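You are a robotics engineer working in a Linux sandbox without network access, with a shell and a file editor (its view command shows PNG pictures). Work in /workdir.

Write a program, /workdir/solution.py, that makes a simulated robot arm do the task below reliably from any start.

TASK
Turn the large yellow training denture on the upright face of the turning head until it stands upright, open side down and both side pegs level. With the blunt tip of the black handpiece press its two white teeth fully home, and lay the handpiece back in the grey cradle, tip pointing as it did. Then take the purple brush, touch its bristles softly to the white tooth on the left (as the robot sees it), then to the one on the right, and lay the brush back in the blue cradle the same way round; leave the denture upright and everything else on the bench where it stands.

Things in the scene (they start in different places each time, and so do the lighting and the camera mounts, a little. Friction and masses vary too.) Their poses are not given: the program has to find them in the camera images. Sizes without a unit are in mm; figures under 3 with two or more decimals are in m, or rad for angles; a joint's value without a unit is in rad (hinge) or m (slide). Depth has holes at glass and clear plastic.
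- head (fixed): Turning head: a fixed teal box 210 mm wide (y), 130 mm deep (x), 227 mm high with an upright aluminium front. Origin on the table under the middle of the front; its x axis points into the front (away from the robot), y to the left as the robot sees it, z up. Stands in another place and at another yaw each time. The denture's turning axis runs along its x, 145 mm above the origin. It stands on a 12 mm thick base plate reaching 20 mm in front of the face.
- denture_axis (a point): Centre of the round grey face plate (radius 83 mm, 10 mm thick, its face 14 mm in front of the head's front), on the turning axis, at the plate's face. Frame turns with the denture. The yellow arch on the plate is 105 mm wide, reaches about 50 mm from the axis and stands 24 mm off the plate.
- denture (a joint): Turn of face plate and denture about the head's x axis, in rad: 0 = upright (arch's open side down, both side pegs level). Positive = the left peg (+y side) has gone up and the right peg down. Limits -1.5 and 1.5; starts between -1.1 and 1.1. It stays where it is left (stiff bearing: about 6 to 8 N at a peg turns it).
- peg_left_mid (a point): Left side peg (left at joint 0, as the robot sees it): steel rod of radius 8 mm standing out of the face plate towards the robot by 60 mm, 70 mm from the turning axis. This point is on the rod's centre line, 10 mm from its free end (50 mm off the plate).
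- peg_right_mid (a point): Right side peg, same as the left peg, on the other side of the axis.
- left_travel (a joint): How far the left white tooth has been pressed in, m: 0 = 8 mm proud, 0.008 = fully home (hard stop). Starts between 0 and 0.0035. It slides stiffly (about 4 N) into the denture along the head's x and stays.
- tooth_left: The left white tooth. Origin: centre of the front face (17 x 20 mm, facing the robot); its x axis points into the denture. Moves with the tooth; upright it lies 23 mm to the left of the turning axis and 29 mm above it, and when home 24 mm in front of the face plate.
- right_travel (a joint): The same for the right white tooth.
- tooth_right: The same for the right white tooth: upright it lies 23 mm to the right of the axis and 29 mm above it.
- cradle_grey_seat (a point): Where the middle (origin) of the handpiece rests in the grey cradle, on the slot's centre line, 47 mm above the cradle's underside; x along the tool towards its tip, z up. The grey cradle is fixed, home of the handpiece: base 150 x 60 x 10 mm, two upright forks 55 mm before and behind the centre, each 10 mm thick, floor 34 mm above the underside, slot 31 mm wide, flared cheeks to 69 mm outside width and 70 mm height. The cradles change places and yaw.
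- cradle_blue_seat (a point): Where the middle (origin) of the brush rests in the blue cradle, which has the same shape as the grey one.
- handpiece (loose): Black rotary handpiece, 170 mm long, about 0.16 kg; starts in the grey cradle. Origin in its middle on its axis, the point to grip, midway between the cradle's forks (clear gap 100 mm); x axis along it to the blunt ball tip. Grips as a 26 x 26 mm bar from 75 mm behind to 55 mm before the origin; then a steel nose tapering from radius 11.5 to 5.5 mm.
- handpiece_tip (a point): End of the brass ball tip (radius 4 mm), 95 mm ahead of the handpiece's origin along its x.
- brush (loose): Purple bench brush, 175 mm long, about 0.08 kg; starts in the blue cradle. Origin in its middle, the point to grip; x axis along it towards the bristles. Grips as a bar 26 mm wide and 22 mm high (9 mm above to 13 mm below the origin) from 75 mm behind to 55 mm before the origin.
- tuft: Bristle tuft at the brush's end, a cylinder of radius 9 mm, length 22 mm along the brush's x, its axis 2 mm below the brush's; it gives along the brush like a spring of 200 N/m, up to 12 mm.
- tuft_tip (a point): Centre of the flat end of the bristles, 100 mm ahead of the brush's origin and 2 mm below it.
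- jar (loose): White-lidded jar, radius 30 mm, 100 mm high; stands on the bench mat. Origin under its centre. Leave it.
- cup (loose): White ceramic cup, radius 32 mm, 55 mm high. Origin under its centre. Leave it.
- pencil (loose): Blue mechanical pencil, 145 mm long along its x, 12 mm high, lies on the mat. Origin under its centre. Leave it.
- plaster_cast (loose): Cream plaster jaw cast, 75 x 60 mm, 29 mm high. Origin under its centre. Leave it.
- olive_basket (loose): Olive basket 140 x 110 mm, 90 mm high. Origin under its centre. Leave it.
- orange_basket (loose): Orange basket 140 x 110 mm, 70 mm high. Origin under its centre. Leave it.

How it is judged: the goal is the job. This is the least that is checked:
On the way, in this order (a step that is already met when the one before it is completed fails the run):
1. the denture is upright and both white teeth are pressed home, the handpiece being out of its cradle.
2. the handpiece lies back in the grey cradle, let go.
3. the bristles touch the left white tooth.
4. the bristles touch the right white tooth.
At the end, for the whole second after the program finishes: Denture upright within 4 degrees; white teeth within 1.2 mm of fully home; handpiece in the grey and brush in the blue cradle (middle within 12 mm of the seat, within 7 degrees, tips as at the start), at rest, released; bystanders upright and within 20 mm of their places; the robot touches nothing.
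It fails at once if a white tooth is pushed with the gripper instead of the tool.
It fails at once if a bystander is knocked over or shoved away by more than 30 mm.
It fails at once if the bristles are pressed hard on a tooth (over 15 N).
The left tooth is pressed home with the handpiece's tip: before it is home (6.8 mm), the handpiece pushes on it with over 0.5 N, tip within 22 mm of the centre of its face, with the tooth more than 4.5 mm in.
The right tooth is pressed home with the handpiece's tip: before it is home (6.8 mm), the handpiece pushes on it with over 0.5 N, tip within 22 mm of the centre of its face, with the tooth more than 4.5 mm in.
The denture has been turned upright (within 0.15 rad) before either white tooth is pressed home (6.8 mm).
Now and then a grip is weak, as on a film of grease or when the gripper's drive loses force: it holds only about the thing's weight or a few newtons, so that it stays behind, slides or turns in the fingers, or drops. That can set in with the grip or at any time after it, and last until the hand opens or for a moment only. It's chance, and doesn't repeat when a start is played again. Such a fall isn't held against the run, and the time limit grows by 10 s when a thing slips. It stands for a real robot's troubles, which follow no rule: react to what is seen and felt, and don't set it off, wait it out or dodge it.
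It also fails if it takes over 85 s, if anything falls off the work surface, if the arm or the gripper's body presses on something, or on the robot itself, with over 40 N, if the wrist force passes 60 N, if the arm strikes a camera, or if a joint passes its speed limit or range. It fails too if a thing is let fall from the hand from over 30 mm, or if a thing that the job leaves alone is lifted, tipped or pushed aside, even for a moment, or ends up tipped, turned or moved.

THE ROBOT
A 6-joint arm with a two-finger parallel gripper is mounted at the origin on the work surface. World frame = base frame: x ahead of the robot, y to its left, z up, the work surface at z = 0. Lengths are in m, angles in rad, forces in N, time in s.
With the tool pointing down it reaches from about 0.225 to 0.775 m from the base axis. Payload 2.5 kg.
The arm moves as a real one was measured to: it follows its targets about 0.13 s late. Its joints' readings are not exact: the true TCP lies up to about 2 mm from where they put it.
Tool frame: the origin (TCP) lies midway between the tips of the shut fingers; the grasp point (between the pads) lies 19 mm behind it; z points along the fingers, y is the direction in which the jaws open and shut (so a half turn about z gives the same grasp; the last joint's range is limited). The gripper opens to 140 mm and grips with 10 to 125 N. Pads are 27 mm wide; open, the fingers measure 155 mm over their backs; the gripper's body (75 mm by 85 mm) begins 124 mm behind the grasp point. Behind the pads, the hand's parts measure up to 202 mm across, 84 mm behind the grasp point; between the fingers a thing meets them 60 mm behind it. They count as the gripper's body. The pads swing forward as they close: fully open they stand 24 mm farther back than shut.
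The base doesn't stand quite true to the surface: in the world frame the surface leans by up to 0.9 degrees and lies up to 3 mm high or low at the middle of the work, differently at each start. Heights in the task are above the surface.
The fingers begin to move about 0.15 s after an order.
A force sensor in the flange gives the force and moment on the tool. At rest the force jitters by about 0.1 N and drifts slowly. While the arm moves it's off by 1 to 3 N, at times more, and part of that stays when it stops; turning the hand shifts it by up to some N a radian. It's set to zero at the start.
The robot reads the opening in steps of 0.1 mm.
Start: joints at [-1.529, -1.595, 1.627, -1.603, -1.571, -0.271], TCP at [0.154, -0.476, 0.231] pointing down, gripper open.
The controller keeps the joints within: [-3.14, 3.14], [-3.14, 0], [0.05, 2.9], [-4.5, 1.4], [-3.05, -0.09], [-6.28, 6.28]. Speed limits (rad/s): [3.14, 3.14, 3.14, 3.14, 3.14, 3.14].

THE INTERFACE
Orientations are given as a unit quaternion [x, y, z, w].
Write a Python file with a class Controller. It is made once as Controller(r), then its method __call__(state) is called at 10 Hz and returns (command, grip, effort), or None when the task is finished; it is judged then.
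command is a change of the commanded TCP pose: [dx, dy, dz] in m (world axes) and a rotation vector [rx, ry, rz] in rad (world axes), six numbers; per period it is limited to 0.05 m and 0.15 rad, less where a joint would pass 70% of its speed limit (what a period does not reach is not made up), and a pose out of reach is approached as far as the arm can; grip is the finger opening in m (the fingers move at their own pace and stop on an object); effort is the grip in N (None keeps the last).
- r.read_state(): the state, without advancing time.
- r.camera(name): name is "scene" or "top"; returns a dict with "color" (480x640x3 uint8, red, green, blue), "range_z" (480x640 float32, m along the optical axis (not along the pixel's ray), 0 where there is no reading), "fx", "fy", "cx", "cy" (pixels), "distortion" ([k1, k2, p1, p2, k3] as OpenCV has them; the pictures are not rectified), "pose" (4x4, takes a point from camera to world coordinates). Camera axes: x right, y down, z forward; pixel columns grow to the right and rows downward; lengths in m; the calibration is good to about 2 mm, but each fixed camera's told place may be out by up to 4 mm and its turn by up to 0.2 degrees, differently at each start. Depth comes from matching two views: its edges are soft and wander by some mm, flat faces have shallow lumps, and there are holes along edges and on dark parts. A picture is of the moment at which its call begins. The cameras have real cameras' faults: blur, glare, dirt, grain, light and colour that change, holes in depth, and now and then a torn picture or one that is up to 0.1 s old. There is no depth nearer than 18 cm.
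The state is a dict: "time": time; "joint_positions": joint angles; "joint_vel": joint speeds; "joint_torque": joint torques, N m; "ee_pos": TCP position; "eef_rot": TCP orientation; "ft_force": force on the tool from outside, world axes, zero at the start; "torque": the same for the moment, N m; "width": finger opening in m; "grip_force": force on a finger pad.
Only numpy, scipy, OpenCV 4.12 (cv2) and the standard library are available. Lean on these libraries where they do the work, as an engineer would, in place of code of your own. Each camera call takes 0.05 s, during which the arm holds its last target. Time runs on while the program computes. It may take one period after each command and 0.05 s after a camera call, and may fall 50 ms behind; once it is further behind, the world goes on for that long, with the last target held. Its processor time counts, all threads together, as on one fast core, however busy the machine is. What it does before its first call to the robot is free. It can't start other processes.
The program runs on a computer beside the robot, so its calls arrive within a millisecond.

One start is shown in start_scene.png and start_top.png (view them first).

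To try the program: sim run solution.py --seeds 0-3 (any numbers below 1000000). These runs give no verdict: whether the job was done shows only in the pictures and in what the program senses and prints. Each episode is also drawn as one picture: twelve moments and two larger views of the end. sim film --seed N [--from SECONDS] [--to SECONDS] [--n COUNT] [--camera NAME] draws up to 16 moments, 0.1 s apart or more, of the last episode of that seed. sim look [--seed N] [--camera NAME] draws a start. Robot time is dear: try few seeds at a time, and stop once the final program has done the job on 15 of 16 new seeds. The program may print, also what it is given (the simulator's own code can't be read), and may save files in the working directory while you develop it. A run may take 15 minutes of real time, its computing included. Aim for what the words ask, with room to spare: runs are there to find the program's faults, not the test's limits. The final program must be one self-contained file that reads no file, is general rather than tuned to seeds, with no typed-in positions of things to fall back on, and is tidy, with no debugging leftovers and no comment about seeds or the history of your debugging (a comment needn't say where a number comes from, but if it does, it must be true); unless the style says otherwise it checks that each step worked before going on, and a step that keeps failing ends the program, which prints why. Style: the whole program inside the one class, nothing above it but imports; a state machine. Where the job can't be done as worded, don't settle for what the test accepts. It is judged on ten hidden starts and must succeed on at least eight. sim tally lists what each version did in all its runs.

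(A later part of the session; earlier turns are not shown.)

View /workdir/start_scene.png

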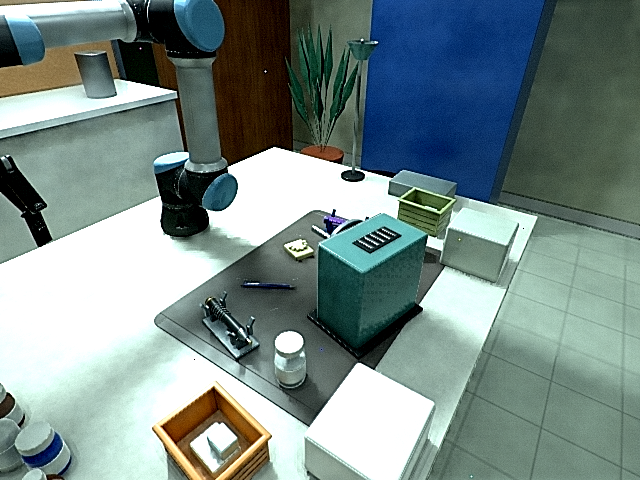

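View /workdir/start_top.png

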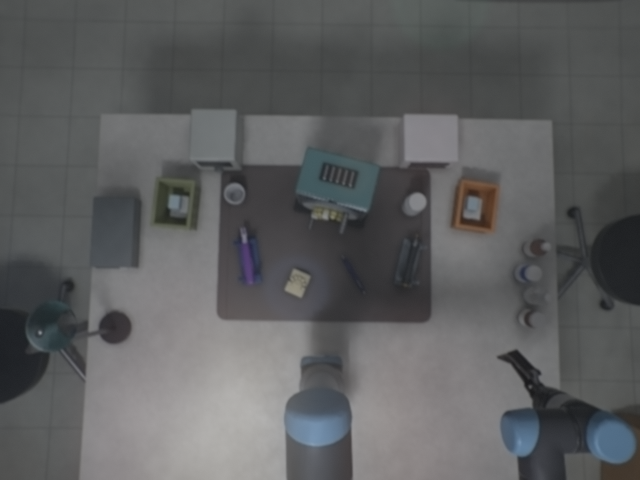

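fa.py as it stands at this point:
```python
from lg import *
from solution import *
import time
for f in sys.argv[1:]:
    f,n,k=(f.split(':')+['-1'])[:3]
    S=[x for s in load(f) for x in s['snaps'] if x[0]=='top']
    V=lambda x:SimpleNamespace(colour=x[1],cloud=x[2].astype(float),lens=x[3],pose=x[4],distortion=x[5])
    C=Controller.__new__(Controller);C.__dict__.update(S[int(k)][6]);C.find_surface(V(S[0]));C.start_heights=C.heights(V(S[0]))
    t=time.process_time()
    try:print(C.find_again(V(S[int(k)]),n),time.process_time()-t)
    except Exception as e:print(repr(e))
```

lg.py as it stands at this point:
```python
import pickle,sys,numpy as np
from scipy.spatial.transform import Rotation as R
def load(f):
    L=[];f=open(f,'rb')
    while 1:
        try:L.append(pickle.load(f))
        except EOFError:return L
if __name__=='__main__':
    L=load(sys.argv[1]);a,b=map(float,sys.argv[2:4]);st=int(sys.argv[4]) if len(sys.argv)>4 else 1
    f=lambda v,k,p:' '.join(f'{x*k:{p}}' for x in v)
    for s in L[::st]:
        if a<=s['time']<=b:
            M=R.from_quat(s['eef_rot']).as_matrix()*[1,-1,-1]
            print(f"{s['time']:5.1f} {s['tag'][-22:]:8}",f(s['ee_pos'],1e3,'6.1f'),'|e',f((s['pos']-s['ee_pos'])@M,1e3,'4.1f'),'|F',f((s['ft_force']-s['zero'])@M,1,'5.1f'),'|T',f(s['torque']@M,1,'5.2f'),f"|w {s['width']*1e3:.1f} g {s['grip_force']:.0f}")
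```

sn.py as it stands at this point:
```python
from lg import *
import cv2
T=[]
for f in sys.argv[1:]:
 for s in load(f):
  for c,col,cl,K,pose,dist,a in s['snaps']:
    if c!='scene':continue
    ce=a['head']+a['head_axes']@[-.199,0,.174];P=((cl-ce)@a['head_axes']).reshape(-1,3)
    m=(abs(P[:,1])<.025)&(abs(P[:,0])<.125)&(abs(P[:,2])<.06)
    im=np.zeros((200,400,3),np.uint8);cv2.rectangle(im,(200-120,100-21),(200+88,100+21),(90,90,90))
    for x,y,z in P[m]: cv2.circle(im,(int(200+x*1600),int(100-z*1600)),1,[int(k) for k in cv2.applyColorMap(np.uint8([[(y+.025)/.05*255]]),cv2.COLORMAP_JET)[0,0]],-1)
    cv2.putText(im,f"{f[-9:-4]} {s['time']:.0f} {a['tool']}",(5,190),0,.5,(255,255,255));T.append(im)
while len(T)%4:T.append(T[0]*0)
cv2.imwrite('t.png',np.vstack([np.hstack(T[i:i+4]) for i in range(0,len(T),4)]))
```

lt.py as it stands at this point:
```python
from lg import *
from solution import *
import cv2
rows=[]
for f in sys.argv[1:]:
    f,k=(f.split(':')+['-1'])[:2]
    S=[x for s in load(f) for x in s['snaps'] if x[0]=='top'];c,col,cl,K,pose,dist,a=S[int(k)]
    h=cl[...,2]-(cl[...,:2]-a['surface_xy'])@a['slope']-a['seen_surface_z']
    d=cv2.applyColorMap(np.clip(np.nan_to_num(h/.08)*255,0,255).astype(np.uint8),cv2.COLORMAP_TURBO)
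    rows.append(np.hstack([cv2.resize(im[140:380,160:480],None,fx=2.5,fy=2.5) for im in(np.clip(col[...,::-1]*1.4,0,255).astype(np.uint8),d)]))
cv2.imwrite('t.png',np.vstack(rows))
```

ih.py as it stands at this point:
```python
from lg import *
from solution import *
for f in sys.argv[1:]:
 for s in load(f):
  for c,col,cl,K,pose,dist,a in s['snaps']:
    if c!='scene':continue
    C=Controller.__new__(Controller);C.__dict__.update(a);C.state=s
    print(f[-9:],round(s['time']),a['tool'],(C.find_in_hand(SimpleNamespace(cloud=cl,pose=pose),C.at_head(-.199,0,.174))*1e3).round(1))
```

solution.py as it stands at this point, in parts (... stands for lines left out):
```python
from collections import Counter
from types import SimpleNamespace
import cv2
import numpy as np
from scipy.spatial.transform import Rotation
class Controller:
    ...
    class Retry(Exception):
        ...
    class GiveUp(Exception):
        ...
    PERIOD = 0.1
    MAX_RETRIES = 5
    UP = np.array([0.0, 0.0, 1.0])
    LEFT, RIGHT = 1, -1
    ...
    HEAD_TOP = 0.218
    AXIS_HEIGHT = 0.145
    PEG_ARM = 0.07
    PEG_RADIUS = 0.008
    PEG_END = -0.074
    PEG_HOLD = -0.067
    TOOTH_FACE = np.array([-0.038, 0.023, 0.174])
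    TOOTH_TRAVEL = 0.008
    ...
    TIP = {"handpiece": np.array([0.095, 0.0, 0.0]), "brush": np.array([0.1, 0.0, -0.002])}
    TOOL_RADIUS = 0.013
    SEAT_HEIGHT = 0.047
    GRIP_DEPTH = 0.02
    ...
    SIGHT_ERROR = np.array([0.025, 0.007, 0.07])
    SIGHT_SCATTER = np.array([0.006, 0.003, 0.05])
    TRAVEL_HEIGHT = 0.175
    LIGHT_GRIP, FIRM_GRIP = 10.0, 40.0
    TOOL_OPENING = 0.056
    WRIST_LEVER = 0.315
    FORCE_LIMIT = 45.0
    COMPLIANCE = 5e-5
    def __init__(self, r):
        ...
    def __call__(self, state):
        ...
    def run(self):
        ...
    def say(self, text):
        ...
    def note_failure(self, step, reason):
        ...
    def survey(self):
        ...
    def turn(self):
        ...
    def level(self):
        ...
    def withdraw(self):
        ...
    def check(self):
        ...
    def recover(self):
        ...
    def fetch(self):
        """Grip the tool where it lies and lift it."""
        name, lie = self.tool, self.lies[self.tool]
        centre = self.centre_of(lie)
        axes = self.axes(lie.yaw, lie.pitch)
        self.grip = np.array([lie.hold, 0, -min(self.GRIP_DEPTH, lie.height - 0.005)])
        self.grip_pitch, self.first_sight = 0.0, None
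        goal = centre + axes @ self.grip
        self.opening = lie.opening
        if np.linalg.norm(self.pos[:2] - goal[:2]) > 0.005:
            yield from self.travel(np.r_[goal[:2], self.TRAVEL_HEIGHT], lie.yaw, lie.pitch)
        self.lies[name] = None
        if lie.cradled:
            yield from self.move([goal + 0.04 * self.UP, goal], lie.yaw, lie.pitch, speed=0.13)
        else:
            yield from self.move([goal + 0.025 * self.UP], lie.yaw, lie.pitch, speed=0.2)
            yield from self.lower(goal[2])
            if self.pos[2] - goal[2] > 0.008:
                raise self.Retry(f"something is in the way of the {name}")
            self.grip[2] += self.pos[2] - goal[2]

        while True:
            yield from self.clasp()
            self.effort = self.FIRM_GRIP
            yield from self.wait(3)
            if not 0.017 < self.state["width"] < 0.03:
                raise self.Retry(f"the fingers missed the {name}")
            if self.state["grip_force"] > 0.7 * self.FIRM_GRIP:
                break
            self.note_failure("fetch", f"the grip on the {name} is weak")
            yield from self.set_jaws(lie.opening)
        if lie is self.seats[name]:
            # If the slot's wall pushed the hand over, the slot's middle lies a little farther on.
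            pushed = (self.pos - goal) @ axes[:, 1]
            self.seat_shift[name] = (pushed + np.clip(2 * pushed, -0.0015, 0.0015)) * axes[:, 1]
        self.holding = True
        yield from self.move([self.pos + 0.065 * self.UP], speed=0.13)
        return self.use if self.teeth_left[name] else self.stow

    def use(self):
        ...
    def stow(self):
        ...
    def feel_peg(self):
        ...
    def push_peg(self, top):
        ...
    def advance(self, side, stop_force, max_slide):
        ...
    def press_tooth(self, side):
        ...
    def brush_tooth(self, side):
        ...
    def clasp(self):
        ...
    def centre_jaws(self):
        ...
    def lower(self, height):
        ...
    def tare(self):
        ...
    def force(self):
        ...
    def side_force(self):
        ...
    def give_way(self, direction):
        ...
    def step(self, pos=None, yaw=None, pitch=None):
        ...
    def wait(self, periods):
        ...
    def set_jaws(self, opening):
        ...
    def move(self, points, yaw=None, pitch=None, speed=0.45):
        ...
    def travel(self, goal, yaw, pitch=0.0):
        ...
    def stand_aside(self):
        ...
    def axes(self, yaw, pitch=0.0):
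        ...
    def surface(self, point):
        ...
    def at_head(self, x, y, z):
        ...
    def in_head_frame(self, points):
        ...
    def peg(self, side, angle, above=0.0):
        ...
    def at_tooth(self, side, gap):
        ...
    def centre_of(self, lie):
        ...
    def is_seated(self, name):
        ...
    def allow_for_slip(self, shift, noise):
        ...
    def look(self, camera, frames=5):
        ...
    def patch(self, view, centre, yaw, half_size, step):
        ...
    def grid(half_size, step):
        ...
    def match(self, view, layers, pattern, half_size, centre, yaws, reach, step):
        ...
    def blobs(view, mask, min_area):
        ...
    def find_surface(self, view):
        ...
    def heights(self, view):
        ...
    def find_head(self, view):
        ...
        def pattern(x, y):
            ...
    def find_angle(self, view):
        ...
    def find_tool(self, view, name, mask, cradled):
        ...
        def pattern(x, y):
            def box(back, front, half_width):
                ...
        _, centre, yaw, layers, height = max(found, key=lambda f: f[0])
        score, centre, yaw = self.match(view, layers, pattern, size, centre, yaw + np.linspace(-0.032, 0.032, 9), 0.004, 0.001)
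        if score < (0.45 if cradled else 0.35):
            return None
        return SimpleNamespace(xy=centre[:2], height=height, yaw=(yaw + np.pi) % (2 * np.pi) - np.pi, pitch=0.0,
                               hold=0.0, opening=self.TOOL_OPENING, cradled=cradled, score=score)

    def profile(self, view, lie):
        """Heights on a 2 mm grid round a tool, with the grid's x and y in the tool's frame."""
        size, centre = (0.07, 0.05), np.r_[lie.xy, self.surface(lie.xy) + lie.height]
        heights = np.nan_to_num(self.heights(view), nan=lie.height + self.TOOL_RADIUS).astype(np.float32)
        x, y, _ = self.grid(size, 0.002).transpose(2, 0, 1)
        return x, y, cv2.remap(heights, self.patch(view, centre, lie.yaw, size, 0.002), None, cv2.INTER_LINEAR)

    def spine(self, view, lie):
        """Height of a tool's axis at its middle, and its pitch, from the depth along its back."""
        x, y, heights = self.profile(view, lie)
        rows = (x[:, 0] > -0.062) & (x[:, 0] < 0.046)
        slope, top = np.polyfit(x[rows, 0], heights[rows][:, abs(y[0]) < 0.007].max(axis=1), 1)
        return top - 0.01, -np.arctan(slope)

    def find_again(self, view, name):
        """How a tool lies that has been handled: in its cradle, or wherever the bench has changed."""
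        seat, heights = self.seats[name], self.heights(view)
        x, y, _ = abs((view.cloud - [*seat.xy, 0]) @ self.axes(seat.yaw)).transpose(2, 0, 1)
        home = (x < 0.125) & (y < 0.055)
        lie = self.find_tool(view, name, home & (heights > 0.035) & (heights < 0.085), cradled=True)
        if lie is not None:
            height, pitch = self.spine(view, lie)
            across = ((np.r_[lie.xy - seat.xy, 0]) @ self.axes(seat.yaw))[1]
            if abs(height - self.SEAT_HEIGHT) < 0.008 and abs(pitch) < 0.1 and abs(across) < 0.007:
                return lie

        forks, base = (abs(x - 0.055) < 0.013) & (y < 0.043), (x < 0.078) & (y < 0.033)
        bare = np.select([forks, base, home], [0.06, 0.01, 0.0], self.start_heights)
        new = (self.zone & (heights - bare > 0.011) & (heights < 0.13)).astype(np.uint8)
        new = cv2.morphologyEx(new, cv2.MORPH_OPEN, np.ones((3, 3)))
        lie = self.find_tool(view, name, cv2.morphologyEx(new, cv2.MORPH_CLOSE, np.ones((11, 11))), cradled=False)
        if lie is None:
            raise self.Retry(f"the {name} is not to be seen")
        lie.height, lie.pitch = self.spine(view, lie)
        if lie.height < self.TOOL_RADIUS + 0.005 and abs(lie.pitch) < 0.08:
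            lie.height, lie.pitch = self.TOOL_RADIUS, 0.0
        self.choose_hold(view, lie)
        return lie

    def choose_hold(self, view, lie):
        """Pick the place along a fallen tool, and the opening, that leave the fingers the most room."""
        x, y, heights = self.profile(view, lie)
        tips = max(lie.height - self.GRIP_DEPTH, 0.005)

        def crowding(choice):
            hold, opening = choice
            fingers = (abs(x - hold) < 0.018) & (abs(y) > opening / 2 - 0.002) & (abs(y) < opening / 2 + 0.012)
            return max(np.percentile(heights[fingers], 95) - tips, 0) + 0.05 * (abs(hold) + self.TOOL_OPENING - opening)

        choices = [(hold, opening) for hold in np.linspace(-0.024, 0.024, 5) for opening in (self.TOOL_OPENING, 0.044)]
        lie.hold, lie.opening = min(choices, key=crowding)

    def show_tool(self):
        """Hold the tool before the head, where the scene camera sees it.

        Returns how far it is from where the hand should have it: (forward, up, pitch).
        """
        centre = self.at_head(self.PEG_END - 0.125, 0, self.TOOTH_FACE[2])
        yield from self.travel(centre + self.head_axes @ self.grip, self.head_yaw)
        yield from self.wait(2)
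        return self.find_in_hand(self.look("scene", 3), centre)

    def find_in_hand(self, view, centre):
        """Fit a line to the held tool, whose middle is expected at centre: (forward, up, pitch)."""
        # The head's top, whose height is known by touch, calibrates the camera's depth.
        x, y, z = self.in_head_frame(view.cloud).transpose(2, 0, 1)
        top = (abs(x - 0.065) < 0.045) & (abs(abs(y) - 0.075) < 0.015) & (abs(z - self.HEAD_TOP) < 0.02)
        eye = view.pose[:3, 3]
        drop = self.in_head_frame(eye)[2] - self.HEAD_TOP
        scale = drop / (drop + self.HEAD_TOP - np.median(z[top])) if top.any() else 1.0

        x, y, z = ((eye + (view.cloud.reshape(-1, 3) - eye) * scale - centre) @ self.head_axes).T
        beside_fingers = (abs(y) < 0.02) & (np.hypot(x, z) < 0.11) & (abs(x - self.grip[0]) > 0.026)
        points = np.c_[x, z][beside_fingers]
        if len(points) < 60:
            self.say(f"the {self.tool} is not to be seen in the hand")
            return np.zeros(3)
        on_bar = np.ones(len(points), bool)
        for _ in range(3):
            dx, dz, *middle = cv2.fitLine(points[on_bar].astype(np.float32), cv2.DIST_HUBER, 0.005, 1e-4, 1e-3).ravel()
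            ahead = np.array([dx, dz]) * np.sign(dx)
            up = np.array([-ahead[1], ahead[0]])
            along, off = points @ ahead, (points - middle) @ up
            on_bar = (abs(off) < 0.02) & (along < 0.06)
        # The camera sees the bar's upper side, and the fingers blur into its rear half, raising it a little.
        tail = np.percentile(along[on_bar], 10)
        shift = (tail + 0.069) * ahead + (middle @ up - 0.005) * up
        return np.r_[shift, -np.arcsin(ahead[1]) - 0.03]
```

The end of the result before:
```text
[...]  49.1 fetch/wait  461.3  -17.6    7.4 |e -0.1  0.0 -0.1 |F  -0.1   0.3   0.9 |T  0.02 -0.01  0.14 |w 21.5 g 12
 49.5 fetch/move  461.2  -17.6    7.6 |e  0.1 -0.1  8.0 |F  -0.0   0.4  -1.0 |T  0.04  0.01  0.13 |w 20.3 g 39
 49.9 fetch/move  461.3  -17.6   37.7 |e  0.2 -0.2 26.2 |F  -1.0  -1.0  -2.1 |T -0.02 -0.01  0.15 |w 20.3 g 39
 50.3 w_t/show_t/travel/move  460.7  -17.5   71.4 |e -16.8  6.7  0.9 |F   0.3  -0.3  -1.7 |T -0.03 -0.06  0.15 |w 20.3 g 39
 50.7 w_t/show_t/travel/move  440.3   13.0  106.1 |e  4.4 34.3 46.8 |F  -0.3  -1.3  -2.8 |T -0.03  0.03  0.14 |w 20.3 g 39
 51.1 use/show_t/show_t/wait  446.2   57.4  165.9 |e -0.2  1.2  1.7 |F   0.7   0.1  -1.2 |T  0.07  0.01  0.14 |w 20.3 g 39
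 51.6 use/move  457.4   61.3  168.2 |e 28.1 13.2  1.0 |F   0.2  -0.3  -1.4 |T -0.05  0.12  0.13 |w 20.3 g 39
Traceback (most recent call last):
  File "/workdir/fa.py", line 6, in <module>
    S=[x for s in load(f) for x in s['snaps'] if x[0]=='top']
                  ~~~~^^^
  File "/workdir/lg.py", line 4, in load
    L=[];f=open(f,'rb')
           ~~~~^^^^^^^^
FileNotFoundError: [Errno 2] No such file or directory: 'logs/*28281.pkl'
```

```bash
cd /workdir; python3 fa.py $(ls logs/*28281.pkl):brush $(ls logs/*28282.pkl):handpiece $(ls logs/*28278.pkl):brush:3;  (cat solution.py wrap.txt; echo SALT=0; cat drop.txt) > devd.py; sim run devd.py --seeds 20,22,24,25 | grep -vE "angle|adv"
```

```text
namespace(xy=array([ 0.41930126, -0.20503647]), height=0.013, yaw=np.float64(-0.12385764145047418), pitch=0.0, hold=np.float64(-0.024), opening=0.044, cradled=False, score=np.float32(0.83993846)) 0.283480623
namespace(xy=array([0.46182865, 0.18565186]), height=0.013, yaw=np.float64(0.26684729358037895), pitch=0.0, hold=np.float64(0.0), opening=0.056, cradled=False, score=np.float32(0.64008427)) 0.30500832099999986
namespace(xy=array([ 0.46121568, -0.01987039]), height=0.013, yaw=np.float64(0.17554248258615424), pitch=0.0, hold=np.float64(0.0), opening=0.056, cradled=False, score=np.float32(0.67799383)) 0.2799567489999999
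seed 20: ran (65.63 s, 1.18 s of it while the program computed)
  peaks (forces smoothed over 0.04 s; joint_speed as a share of its limit): {'wrist_N': 20.57, 'joint_speed': 0.37}
  printed:
    LOG /workdir/logs/1799227537_7427.pkl
    PLAN ('brush', np.int64(1), 0.2051491077423594)
      show handpiece [1.0, 0.7, 3.2]
      show handpiece [-0.9, 1.3, -8.1]
      lower 0.0 [0.0, -0.0] seat_shift 0.0 g 41
      again handpiece [0.8, -1.5] [1.9, 47.0, 0.0, 0.0, 56.0] True 0.71 spine [49.5, 0.3]
      show brush [3.3, -2.6, 7.2]
      show brush [1.7, -2.1, -1.3]
    DROP 48.125 [ 0.42829817 -0.08291022  0.13343115]
      grip? 48.3 0.0 32.9
    48.6 s, stow: the brush slipped out of the fingers
      again brush [-50.0, 54.7] [-82.5, 13.0, 0.0, -24.0, 56.0] False 0.81 spine [13.3, -38.4]
    50.8 s, stow: the brush does not lie right in its cradle
      lower 0.0 [-0.0, -0.1] seat_shift 0.2 g 0
      lower 0.0 [0.0, 0.0] seat_shift 0.2 g 40
      again brush [2.4, -0.7] [13.5, 47.0, 0.0, 0.0, 56.0] True 0.78 spine [47.6, -29.3]
    Done.
seed 22: ran (66.63 s, 1.07 s of it while the program computed)
  peaks (forces smoothed over 0.04 s; joint_speed as a share of its limit): {'wrist_N': 23.02, 'joint_speed': 0.37}
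  printed:
    LOG /workdir/logs/1799227537_7430.pkl
    PLAN ('handpiece', np.int64(1), 0.13228126939207563)
      show handpiece [-0.6, 2.9, 9.1]
      show handpiece [-0.8, 3.3, -7.9]
    DROP 29.475 [0.42971351 0.1600708  0.10116531]
      grip? 29.7 0.0 32.9
    30.0 s, stow: the handpiece slipped out of the fingers
      again handpiece [3.3, -85.1] [164.7, 13.0, 0.0, 0.0, 56.0] False 0.64 spine [13.8, -2.6]
    32.2 s, stow: the handpiece does not lie right in its cradle
      lower 0.0 [0.0, -0.0] seat_shift -0.1 g 0
      lower 0.0 [0.0, -0.0] seat_shift -0.1 g 39
      again handpiece [0.2, -2.6] [4.6, 47.0, 0.0, 0.0, 56.0] True 0.67 spine [50.4, -22.4]
      show brush [6.1, 1.4, -7.2]
      show brush [4.2, 1.4, 2.9]
      lower 0.0 [0.0, 0.0] seat_shift 0.0 g 39
      again brush [-0.0, -0.3] [-1.4, 47.0, 0.0, 0.0, 56.0] True 0.8 spine [47.5, -1.9]
    Done.
seed 24: stopped at 68.44 s: the force at the wrist passed 60 N (68.44 s, 1.14 s of it while the program computed)
  peaks (forces smoothed over 0.04 s; joint_speed as a share of its limit): {'wrist_N': 68.95, 'joint_speed': 0.37}
  printed:
    LOG /workdir/logs/1799227537_7434.pkl
    PLAN ('brush', np.int64(1), 0.2051491077423594)
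      show handpiece [6.2, 1.9, -9.1]
      show handpiece [4.0, 2.0, -18.0]
      lower 0.0 [0.1, 0.6] seat_shift 0.7 g 38
      again handpiece [0.1, -0.4] [-9.9, 47.0, 0.0, 0.0, 56.0] True 0.53 spine [48.6, 34.8]
      show brush [11.3, -1.7, -71.4]
    41.5 s, use: the brush has moved in the fingers
      lower 2.3 [0.0, 0.0] seat_shift 0.0 g 40
      again brush [0.2, -0.8] [17.6, 47.0, 0.0, 0.0, 56.0] True 0.72 spine [45.4, 32.7]
      show brush [8.5, -1.4, -39.7]
      show brush [11.0, -2.1, -49.7]
    DROP 63.3583 [0.42425505 0.08969343 0.12653149]
      grip? 63.6 0.0 32.9
    63.9 s, stow: the brush slipped out of the fingers
      again brush [-46.2, -66.6] [-102.2, 13.0, 0.0, 0.0, 56.0] False 0.73 spine [13.6, 4.3]
    66.0 s, stow: the brush does not lie right in its cradle
seed 25: ran (66.64 s, 1.19 s of it while the program computed)
  peaks (forces smoothed over 0.04 s; joint_speed as a share of its limit): {'wrist_N': 22.2, 'joint_speed': 0.4}
  printed:
    LOG /workdir/logs/1799227537_7431.pkl
    PLAN ('brush', np.int64(0), 0.07280820908674325)
      grip? 17.6 11.1 25.6
      show handpiece [6.0, -2.6, 1.1]
      show handpiece [6.5, -1.8, -4.1]
      lower 3.4 [-0.1, 0.5] seat_shift -0.2 g 48
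      again handpiece [0.1, 2.5] [-2.9, 47.0, 0.0, 0.0, 56.0] True 0.68 spine [48.1, -9.9]
    DROP 40.025 [0.43168025 0.16755849 0.10860751]
      grip? 40.2 0.0 32.9
    40.5 s, use: the brush slipped out of the fingers
      again brush [10.1, -122.2] [-419.4, 13.0, 0.0, 0.0, 56.0] False 0.85 spine [12.0, 30.1]
      lower 0.0 [-0.0, -0.0] seat_shift 0.0 g 0
      show brush [12.8, 0.2, -18.5]
      show brush [11.9, -1.0, -25.7]
      lower 0.0 [0.0, -0.0] seat_shift 0.0 g 39
      again brush [-1.4, -1.0] [-27.4, 47.0, 0.0, 0.0, 56.0] True 0.8 spine [46.5, -9.9]
    Done.
seed 20 drawn, picture: /workdir/pics/film_31_20.png
seed 22 drawn, picture: /workdir/pics/film_31_22.png
seed 24 drawn, picture: /workdir/pics/film_31_24.png
seed 25 drawn, picture: /workdir/pics/film_31_25.png
4 run
```

```bash
cd /workdir; python3 lg.py logs/*7434.pkl 67 69; echo; python3 lg.py logs/*7431.pkl 17.2 19;echo; python3 lg.py logs/*7431.pkl 0 36 | grep stow/lower | tail -16;  python3 sn.py logs/*7434.pkl logs/*7431.pkl; cp t.png s.png; python3 lt.py $(ls logs/*7434.pkl)
```

View /workdir/t.png

View /workdir/s.png

```text
 67.0 fetch/travel/move  318.4  256.7  186.3 |e 74.4 -40.3 -8.8 |F  -0.2  -0.6   1.6 |T -0.01  0.00  0.02 |w 56.0 g 0
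 67.1 fetch/travel/move  352.7  234.8  182.3 |e 57.4 -30.0 -6.8 |F   0.9  -0.1   0.5 |T -0.05 -0.07  0.05 |w 56.0 g 0
 67.2 fetch/travel/move  382.1  215.7  178.7 |e 31.6 -16.1 -3.7 |F   0.5  -1.9   0.5 |T -0.12 -0.21  0.04 |w 56.0 g 0
 67.3 fetch/move  401.0  203.1  176.2 |e 11.4 -5.7 -3.7 |F   1.8  -1.5   0.8 |T -0.15 -0.24  0.03 |w 56.0 g 0
 67.4 fetch/move  409.1  197.7  174.8 |e  2.6 -1.4 -11.1 |F   0.2  -0.7   0.7 |T -0.09 -0.13  0.05 |w 56.0 g 0
 67.5 fetch/move  411.2  196.3  171.7 |e  0.2 -0.6 -23.5 |F   0.3  -0.6   1.0 |T -0.04 -0.04  0.04 |w 56.0 g 0
 67.6 fetch/move  411.8  196.1  163.6 |e -0.5 -0.6 -33.2 |F   0.0  -0.9   2.3 |T -0.01  0.01  0.04 |w 56.0 g 0
 67.7 fetch/move  412.0  196.1  149.8 |e -0.7 -0.7 -37.3 |F   0.2  -2.2   1.9 |T -0.02  0.01  0.03 |w 56.0 g 0
 67.8 fetch/move  411.9  196.1  133.0 |e -0.7 -0.7 -38.3 |F  -1.0   0.6   0.7 |T -0.02  0.01  0.03 |w 56.0 g 0
 67.9 fetch/move  411.9  196.1  115.3 |e -0.6 -0.7 -38.4 |F   0.5  -2.0   1.9 |T -0.02  0.01  0.05 |w 56.0 g 0
 68.0 fetch/move  411.9  196.1   97.5 |e -0.7 -0.7 -38.5 |F   0.0  -0.3   0.1 |T -0.03  0.01  0.05 |w 56.0 g 0
 68.1 fetch/move  411.9  196.1   79.7 |e -0.6 -0.6 -36.0 |F  -0.9  -0.5   0.6 |T -0.02 -0.00  0.04 |w 56.0 g 0
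 68.2 fetch/move  412.2  195.8   62.5 |e -0.9 -0.2 -27.8 |F  -0.4  -3.6   3.0 |T -0.84 -0.05  0.06 |w 56.0 g 1
 68.3 fetch/move  411.7  195.9   47.3 |e -0.3 -0.1 -15.0 |F  -0.3  -2.0   1.7 |T -0.42  0.02  0.04 |w 56.0 g 1

 17.3 fetch/wait  446.2 -272.1   29.6 |e -0.1  0.2 -0.2 |F   0.2  -0.0   2.6 |T -0.01 -0.01  0.01 |w 24.9 g 40
 17.4 fetch/move  446.2 -272.1   29.6 |e -0.1  0.2  1.6 |F   0.3  -0.1   3.0 |T -0.01 -0.01  0.01 |w 24.9 g 40
 17.5 fetch/move  446.1 -272.1   29.7 |e -0.1  0.1  7.9 |F  -0.1  -2.0  -1.6 |T -0.75 -0.08  0.13 |w 24.9 g 40
 17.6 fetch/move  445.9 -272.1   31.7 |e -0.0  0.1 17.2 |F   0.3  -3.0  -1.0 |T -0.76 -0.02  0.14 |w 25.6 g 11
 17.7 fetch/move  445.9 -272.1   37.6 |e -0.1  0.1 24.2 |F   0.5  -2.8  -2.6 |T -0.83 -0.05  0.15 |w 24.4 g 47
 17.8 fetch/move  446.0 -272.1   47.6 |e -0.2  0.0 27.3 |F   0.8  -2.7  -2.9 |T -0.58 -0.03  0.11 |w 24.4 g 48
 17.9 fetch/move  446.0 -272.0   59.8 |e -0.2  0.0 26.2 |F  -0.9  -0.0  -1.2 |T  0.03 -0.02  0.00 |w 24.4 g 48
 18.0 fetch/move  446.1 -272.0   72.4 |e -0.2 -0.0 20.2 |F   0.2  -0.1  -1.6 |T  0.00 -0.02 -0.00 |w 24.4 g 48
 18.1 fetch/move  446.2 -272.0   83.3 |e -0.2  0.1 11.0 |F   0.8  -0.1  -0.4 |T  0.01 -0.02 -0.00 |w 24.4 g 48
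 18.2 w_t/show_t/travel/move  446.2 -272.1   90.4 |e -2.5  3.7  3.9 |F   0.4  -0.3  -0.4 |T  0.00 -0.01  0.01 |w 24.4 g 48
 18.3 w_t/show_t/travel/move  445.6 -271.5   93.4 |e -10.5 16.1  1.0 |F   0.9  -0.0  -1.0 |T -0.06 -0.06  0.00 |w 24.4 g 48
 18.4 w_t/show_t/travel/move  442.1 -267.7   94.1 |e -22.4 34.2  0.3 |F   1.0  -2.4  -0.9 |T -0.17 -0.13  0.00 |w 24.4 g 48
 18.5 w_t/show_t/travel/move  432.5 -257.1   94.3 |e -11.4 50.9  9.0 |F   1.8  -1.0  -1.7 |T -0.19 -0.12  0.01 |w 24.4 g 48
 18.6 w_t/show_t/travel/move  419.7 -238.1   95.8 |e  2.2 59.6 17.1 |F  -2.7  -0.3  -2.0 |T -0.14  0.25  0.00 |w 24.4 g 48
 18.7 w_t/show_t/travel/move  415.7 -211.9  102.6 |e  5.8 62.5 19.9 |F  -1.9  -1.2  -2.9 |T -0.03  0.07 -0.00 |w 24.4 g 48
 18.8 w_t/show_t/travel/move  415.6 -183.1  111.5 |e  5.0 63.4 20.5 |F   0.1  -1.9  -1.9 |T  0.01 -0.01  0.00 |w 24.4 g 48
 18.9 w_t/show_t/travel/move  416.4 -153.6  120.8 |e  3.3 63.7 20.7 |F   1.7  -0.3  -2.7 |T  0.01 -0.04 -0.00 |w 24.4 g 48
 19.0 w_t/show_t/travel/move  417.2 -124.0  130.2 |e  1.4 59.7 19.5 |F   0.8  -0.1  -2.2 |T  0.01 -0.03 -0.00 |w 24.4 g 48

 31.6 stow/lower/lower  446.0 -272.2   38.7 |e  0.1  0.1 -2.6 |F  -0.4   0.7   0.3 |T -0.36 -0.02  0.06 |w 24.4 g 48
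 31.7 stow/lower/lower  446.1 -272.2   37.5 |e  0.1  0.1 -2.6 |F  -0.2   0.2  -0.4 |T -0.36 -0.03  0.05 |w 24.4 g 48
 31.8 stow/lower/lower  446.1 -272.2   36.3 |e  0.1  0.1 -2.6 |F  -0.6   0.2  -0.6 |T -0.34 -0.02  0.06 |w 24.4 g 48
 31.9 stow/lower/lower  446.1 -272.2   35.1 |e  0.1  0.1 -2.6 |F  -0.8   0.0  -0.3 |T -0.35 -0.02  0.07 |w 24.4 g 48
 32.0 stow/lower/lower  446.1 -272.3   34.1 |e -0.0  0.6 -0.4 |F  -2.9   3.7  14.1 |T  0.77  0.88  0.01 |w 24.4 g 49
 32.1 stow/lower/lower  446.5 -272.6   34.1 |e -0.3  1.2 -0.4 |F  -3.1   3.0  16.0 |T  0.73  0.95 -0.01 |w 24.4 g 49
 32.2 stow/lower/lower  446.4 -272.3   34.2 |e -0.3  0.9 -0.4 |F  -0.1  -0.2   5.8 |T -0.49 -0.05  0.00 |w 24.4 g 48
 32.3 stow/lower/lower  446.3 -272.1   34.2 |e -0.2  0.5 -1.0 |F   0.9  -1.8   4.1 |T -0.80 -0.20  0.08 |w 24.4 g 48
 32.4 stow/lower/lower  446.3 -272.1   34.2 |e -0.2  0.5 -0.4 |F  -0.5  -0.2   8.0 |T -0.35  0.13  0.08 |w 24.4 g 48
 32.5 stow/lower/lower  446.3 -272.1   34.2 |e -0.2  0.7 -0.4 |F  -1.5   1.3  10.5 |T  0.11  0.49  0.07 |w 24.4 g 49
 32.6 stow/lower/lower  446.3 -272.1   34.2 |e -0.2  0.6 -1.0 |F   0.3  -1.1   4.9 |T -0.63 -0.05  0.09 |w 24.4 g 48
 32.7 stow/lower/lower  446.3 -272.1   34.2 |e -0.2  0.6 -0.4 |F  -0.3   0.1   8.3 |T -0.32  0.21  0.08 |w 24.4 g 48
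 32.8 stow/lower/lower  446.3 -272.1   34.2 |e -0.2  0.7 -0.4 |F  -1.0   0.7  10.6 |T  0.05  0.48  0.08 |w 24.4 g 49
 32.9 stow/lower/lower  446.3 -272.1   34.2 |e -0.2  0.6 -1.0 |F   0.6  -1.4   4.5 |T -0.73 -0.11  0.08 |w 24.4 g 48
 33.0 stow/lower/lower  446.3 -272.0   34.2 |e -0.2  0.5 -0.4 |F  -0.1  -0.4   8.1 |T -0.39  0.16  0.07 |w 24.4 g 48
 33.1 stow/lower/lower/wait  446.3 -272.1   34.2 |e -0.2  0.6 -0.4 |F  -1.4   1.0  10.7 |T  0.04  0.46  0.07 |w 24.4 g 49
```

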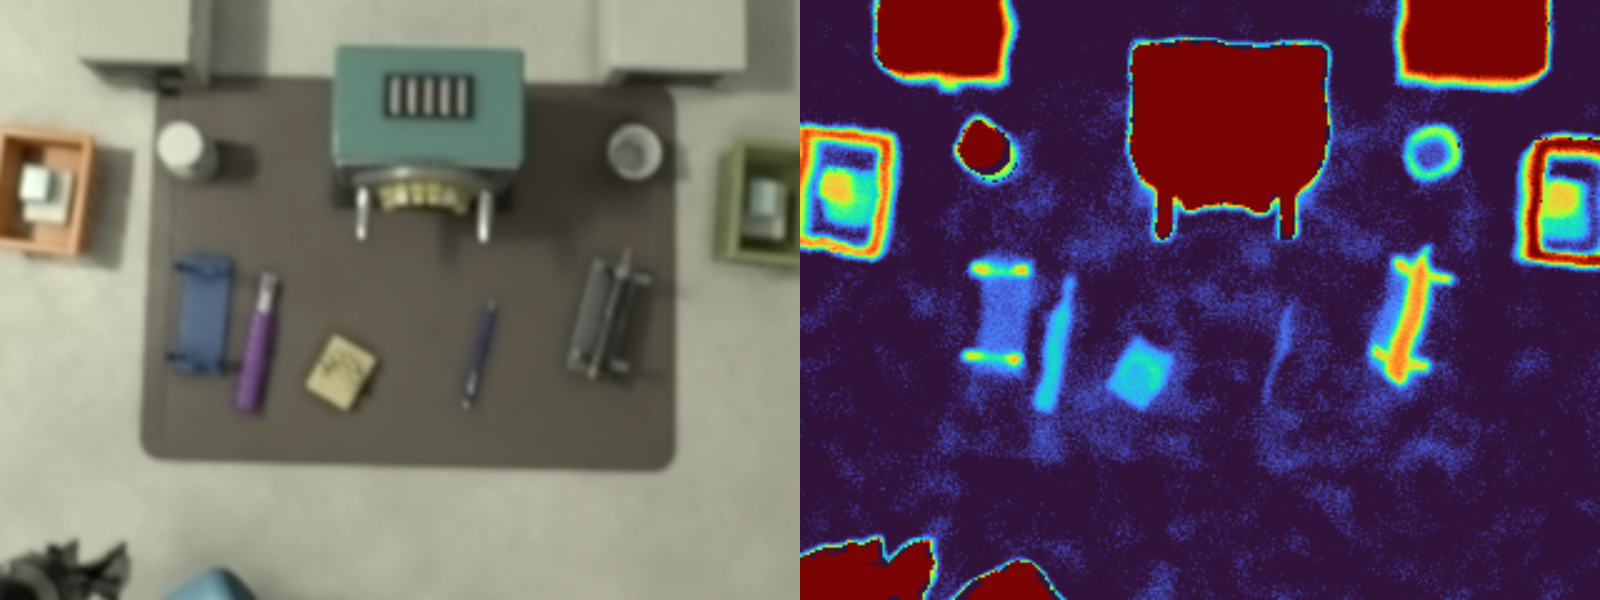

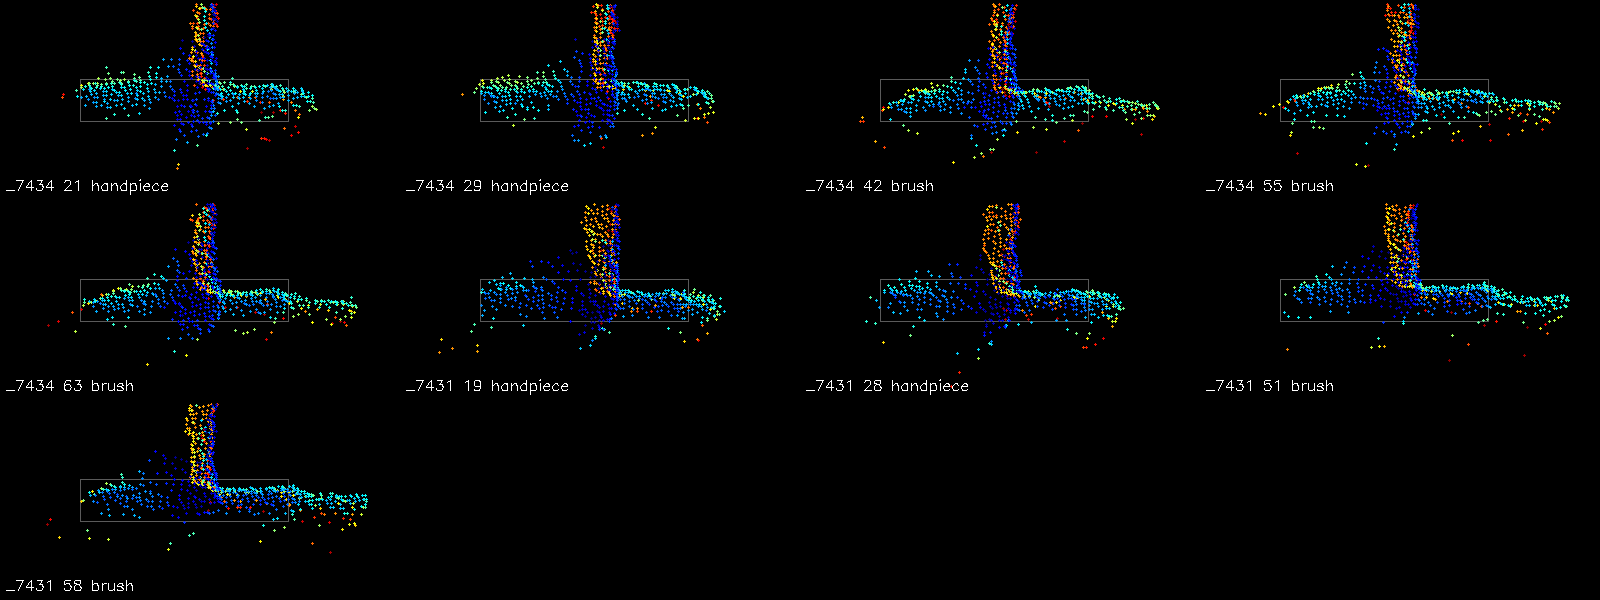

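```bash
cd /workdir; python3 - <<'E'
s=open('solution.py').read()
def rep(a,b,n=1):
    global s
    assert s.count(a)==n,(s.count(a),a)
    s=s.replace(a,b)
i=s.index("    def profile(");j=s.index("    def find_again(")
s=s[:i]+'''    def spine(self, view, lie):
        """Height of a tool's axis at its middle, and its pitch, from the depth along its back."""
        size, centre = (0.06, 0.006), np.r_[lie.xy, self.surface(lie.xy) + lie.height]
        heights = np.nan_to_num(self.heights(view), nan=lie.height + self.TOOL_RADIUS).astype(np.float32)
        back = cv2.remap(heights, self.patch(view, centre, lie.yaw, size, 0.002), None, cv2.INTER_LINEAR).max(axis=1)
        x = self.grid(size, 0.002)[:, 0, 0]
        slope, top = np.polyfit(x[x < 0.046], back[x < 0.046], 1)
        return top - 0.01, -np.arctan(slope)

'''+s[j:]
i=s.index("    def choose_hold(");j=s.index("    def show_tool(")
s=s[:i]+'''    def choose_hold(self, view, lie):
        """Pick the place along a fallen tool, and the opening, that leave the fingers the most room."""
        heights = self.heights(view)
        seen = self.zone & (heights > 0.007) & (heights < 0.24)
        # The cradles' thin cheeks blur in the depth picture, so they are added from their known shape.
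        cheeks = np.mgrid[-0.055:0.055:2j, -0.035:0.035:15j, 0.07:0.07:1j].reshape(3, -1).T
        cheeks = np.vstack([cheeks + [edge, 0, 0] for edge in (-0.005, 0, 0.005)])
        points = np.vstack([np.c_[view.cloud[seen][:, :2], heights[seen]]] +
                           [cheeks @ self.axes(seat.yaw).T + [*seat.xy, 0] for seat in self.seats.values()])
        x, y, _ = (np.c_[points[:, :2] - lie.xy, np.zeros(len(points))] @ self.axes(lie.yaw)).T
        above_tips = points[:, 2] - max(lie.height - self.GRIP_DEPTH, 0.005)
        others = (above_tips > 0) & ((abs(y) > 0.022) | (points[:, 2] > lie.height + 0.03))
        x, y, above_tips = x[others], y[others], above_tips[others]
        finger_thickness = 0.008 + 0.55 * np.maximum(above_tips - 0.02, 0)

        def room(hold, opening):
            return np.maximum(abs(x - hold) - 0.015, abs(y) - opening / 2 - finger_thickness)

        def cost(choice):
            hold, opening = choice
            return np.maximum(0.008 - room(hold, opening), 0).sum() + 0.2 * (abs(hold) + self.TOOL_OPENING - opening)

        choices = [(hold, opening) for hold in np.linspace(-0.024, 0.024, 7) for opening in (self.TOOL_OPENING, 0.044)]
        lie.hold, lie.opening = min(choices, key=cost)
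        lie.free_above = min(above_tips[room(lie.hold, lie.opening) < 0.004].max(initial=0.02) + 0.005, 0.08)

'''+s[j:]
rep("[goal + 0.025 * self.UP], lie.yaw","[goal + lie.free_above * self.UP], lie.yaw")
rep("on_bar = (abs(off) < 0.02) & (along < 0.06)","on_bar = (abs(off) < 0.02) & (along < 0.09)")
open('solution.py','w').write(s)
E
cat > ih.py <<'E'
from lg import *
from solution import *
o={'brush':[],'handpiece':[]}
for f in sys.argv[1:]:
 for s in load(f):
  for c,col,cl,K,pose,dist,a in s['snaps']:
    if c!='scene' or a['grip'][2]>-.019:continue
    C=Controller.__new__(Controller);C.__dict__.update(a);C.state=s
    o[a['tool']].append(C.find_in_hand(SimpleNamespace(cloud=cl,pose=pose),C.at_head(-.199,0,.174))*1e3)
for k,v in o.items():
    v=np.array(v);print(k,len(v),v.mean(0).round(1),v.std(0).round(1),v.min(0).round(1),v.max(0).round(1))
E
python3 ih.py logs/*_{17,28,74,99}*.pkl; python3 fa.py $(ls logs/*28281.pkl):brush $(ls logs/*28282.pkl):handpiece $(ls logs/*28278.pkl):brush:3 $(ls logs/*7434.pkl):brush
```

```text
brush 25 [ 4.8 -1.9  7. ] [ 5.5  1.5 12.2] [ -4.6  -4.1 -21.9] [13.5  0.7 22.8]
handpiece 34 [-2.1  0.8  5.8] [ 6.7  1.4 11.2] [-15.3  -3.  -14.3] [ 8.5  3.5 22.9]
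namespace(xy=array([ 0.41930126, -0.20503647]), height=0.013, yaw=np.float64(-0.12385764145047418), pitch=0.0, hold=np.float64(-0.024), opening=0.044, cradled=False, score=np.float32(0.83993846), free_above=np.float64(0.06927755904554206)) 0.22805837000000007
namespace(xy=array([0.46182865, 0.18565186]), height=0.013, yaw=np.float64(0.26684729358037895), pitch=0.0, hold=np.float64(0.0), opening=0.044, cradled=False, score=np.float32(0.64008427), free_above=np.float64(0.025)) 0.2211937989999999
namespace(xy=array([ 0.46121568, -0.01987039]), height=0.013, yaw=np.float64(0.17554248258615424), pitch=0.0, hold=np.float64(0.0), opening=0.056, cradled=False, score=np.float32(0.67799383), free_above=np.float64(0.025)) 0.2448128650000001
namespace(xy=array([0.41149808, 0.20081501]), height=0.013, yaw=np.float64(-0.13209778244049986), pitch=0.0, hold=np.float64(0.016), opening=0.044, cradled=False, score=np.float32(0.7318745), free_above=np.float64(0.025)) 0.2148760329999999
```

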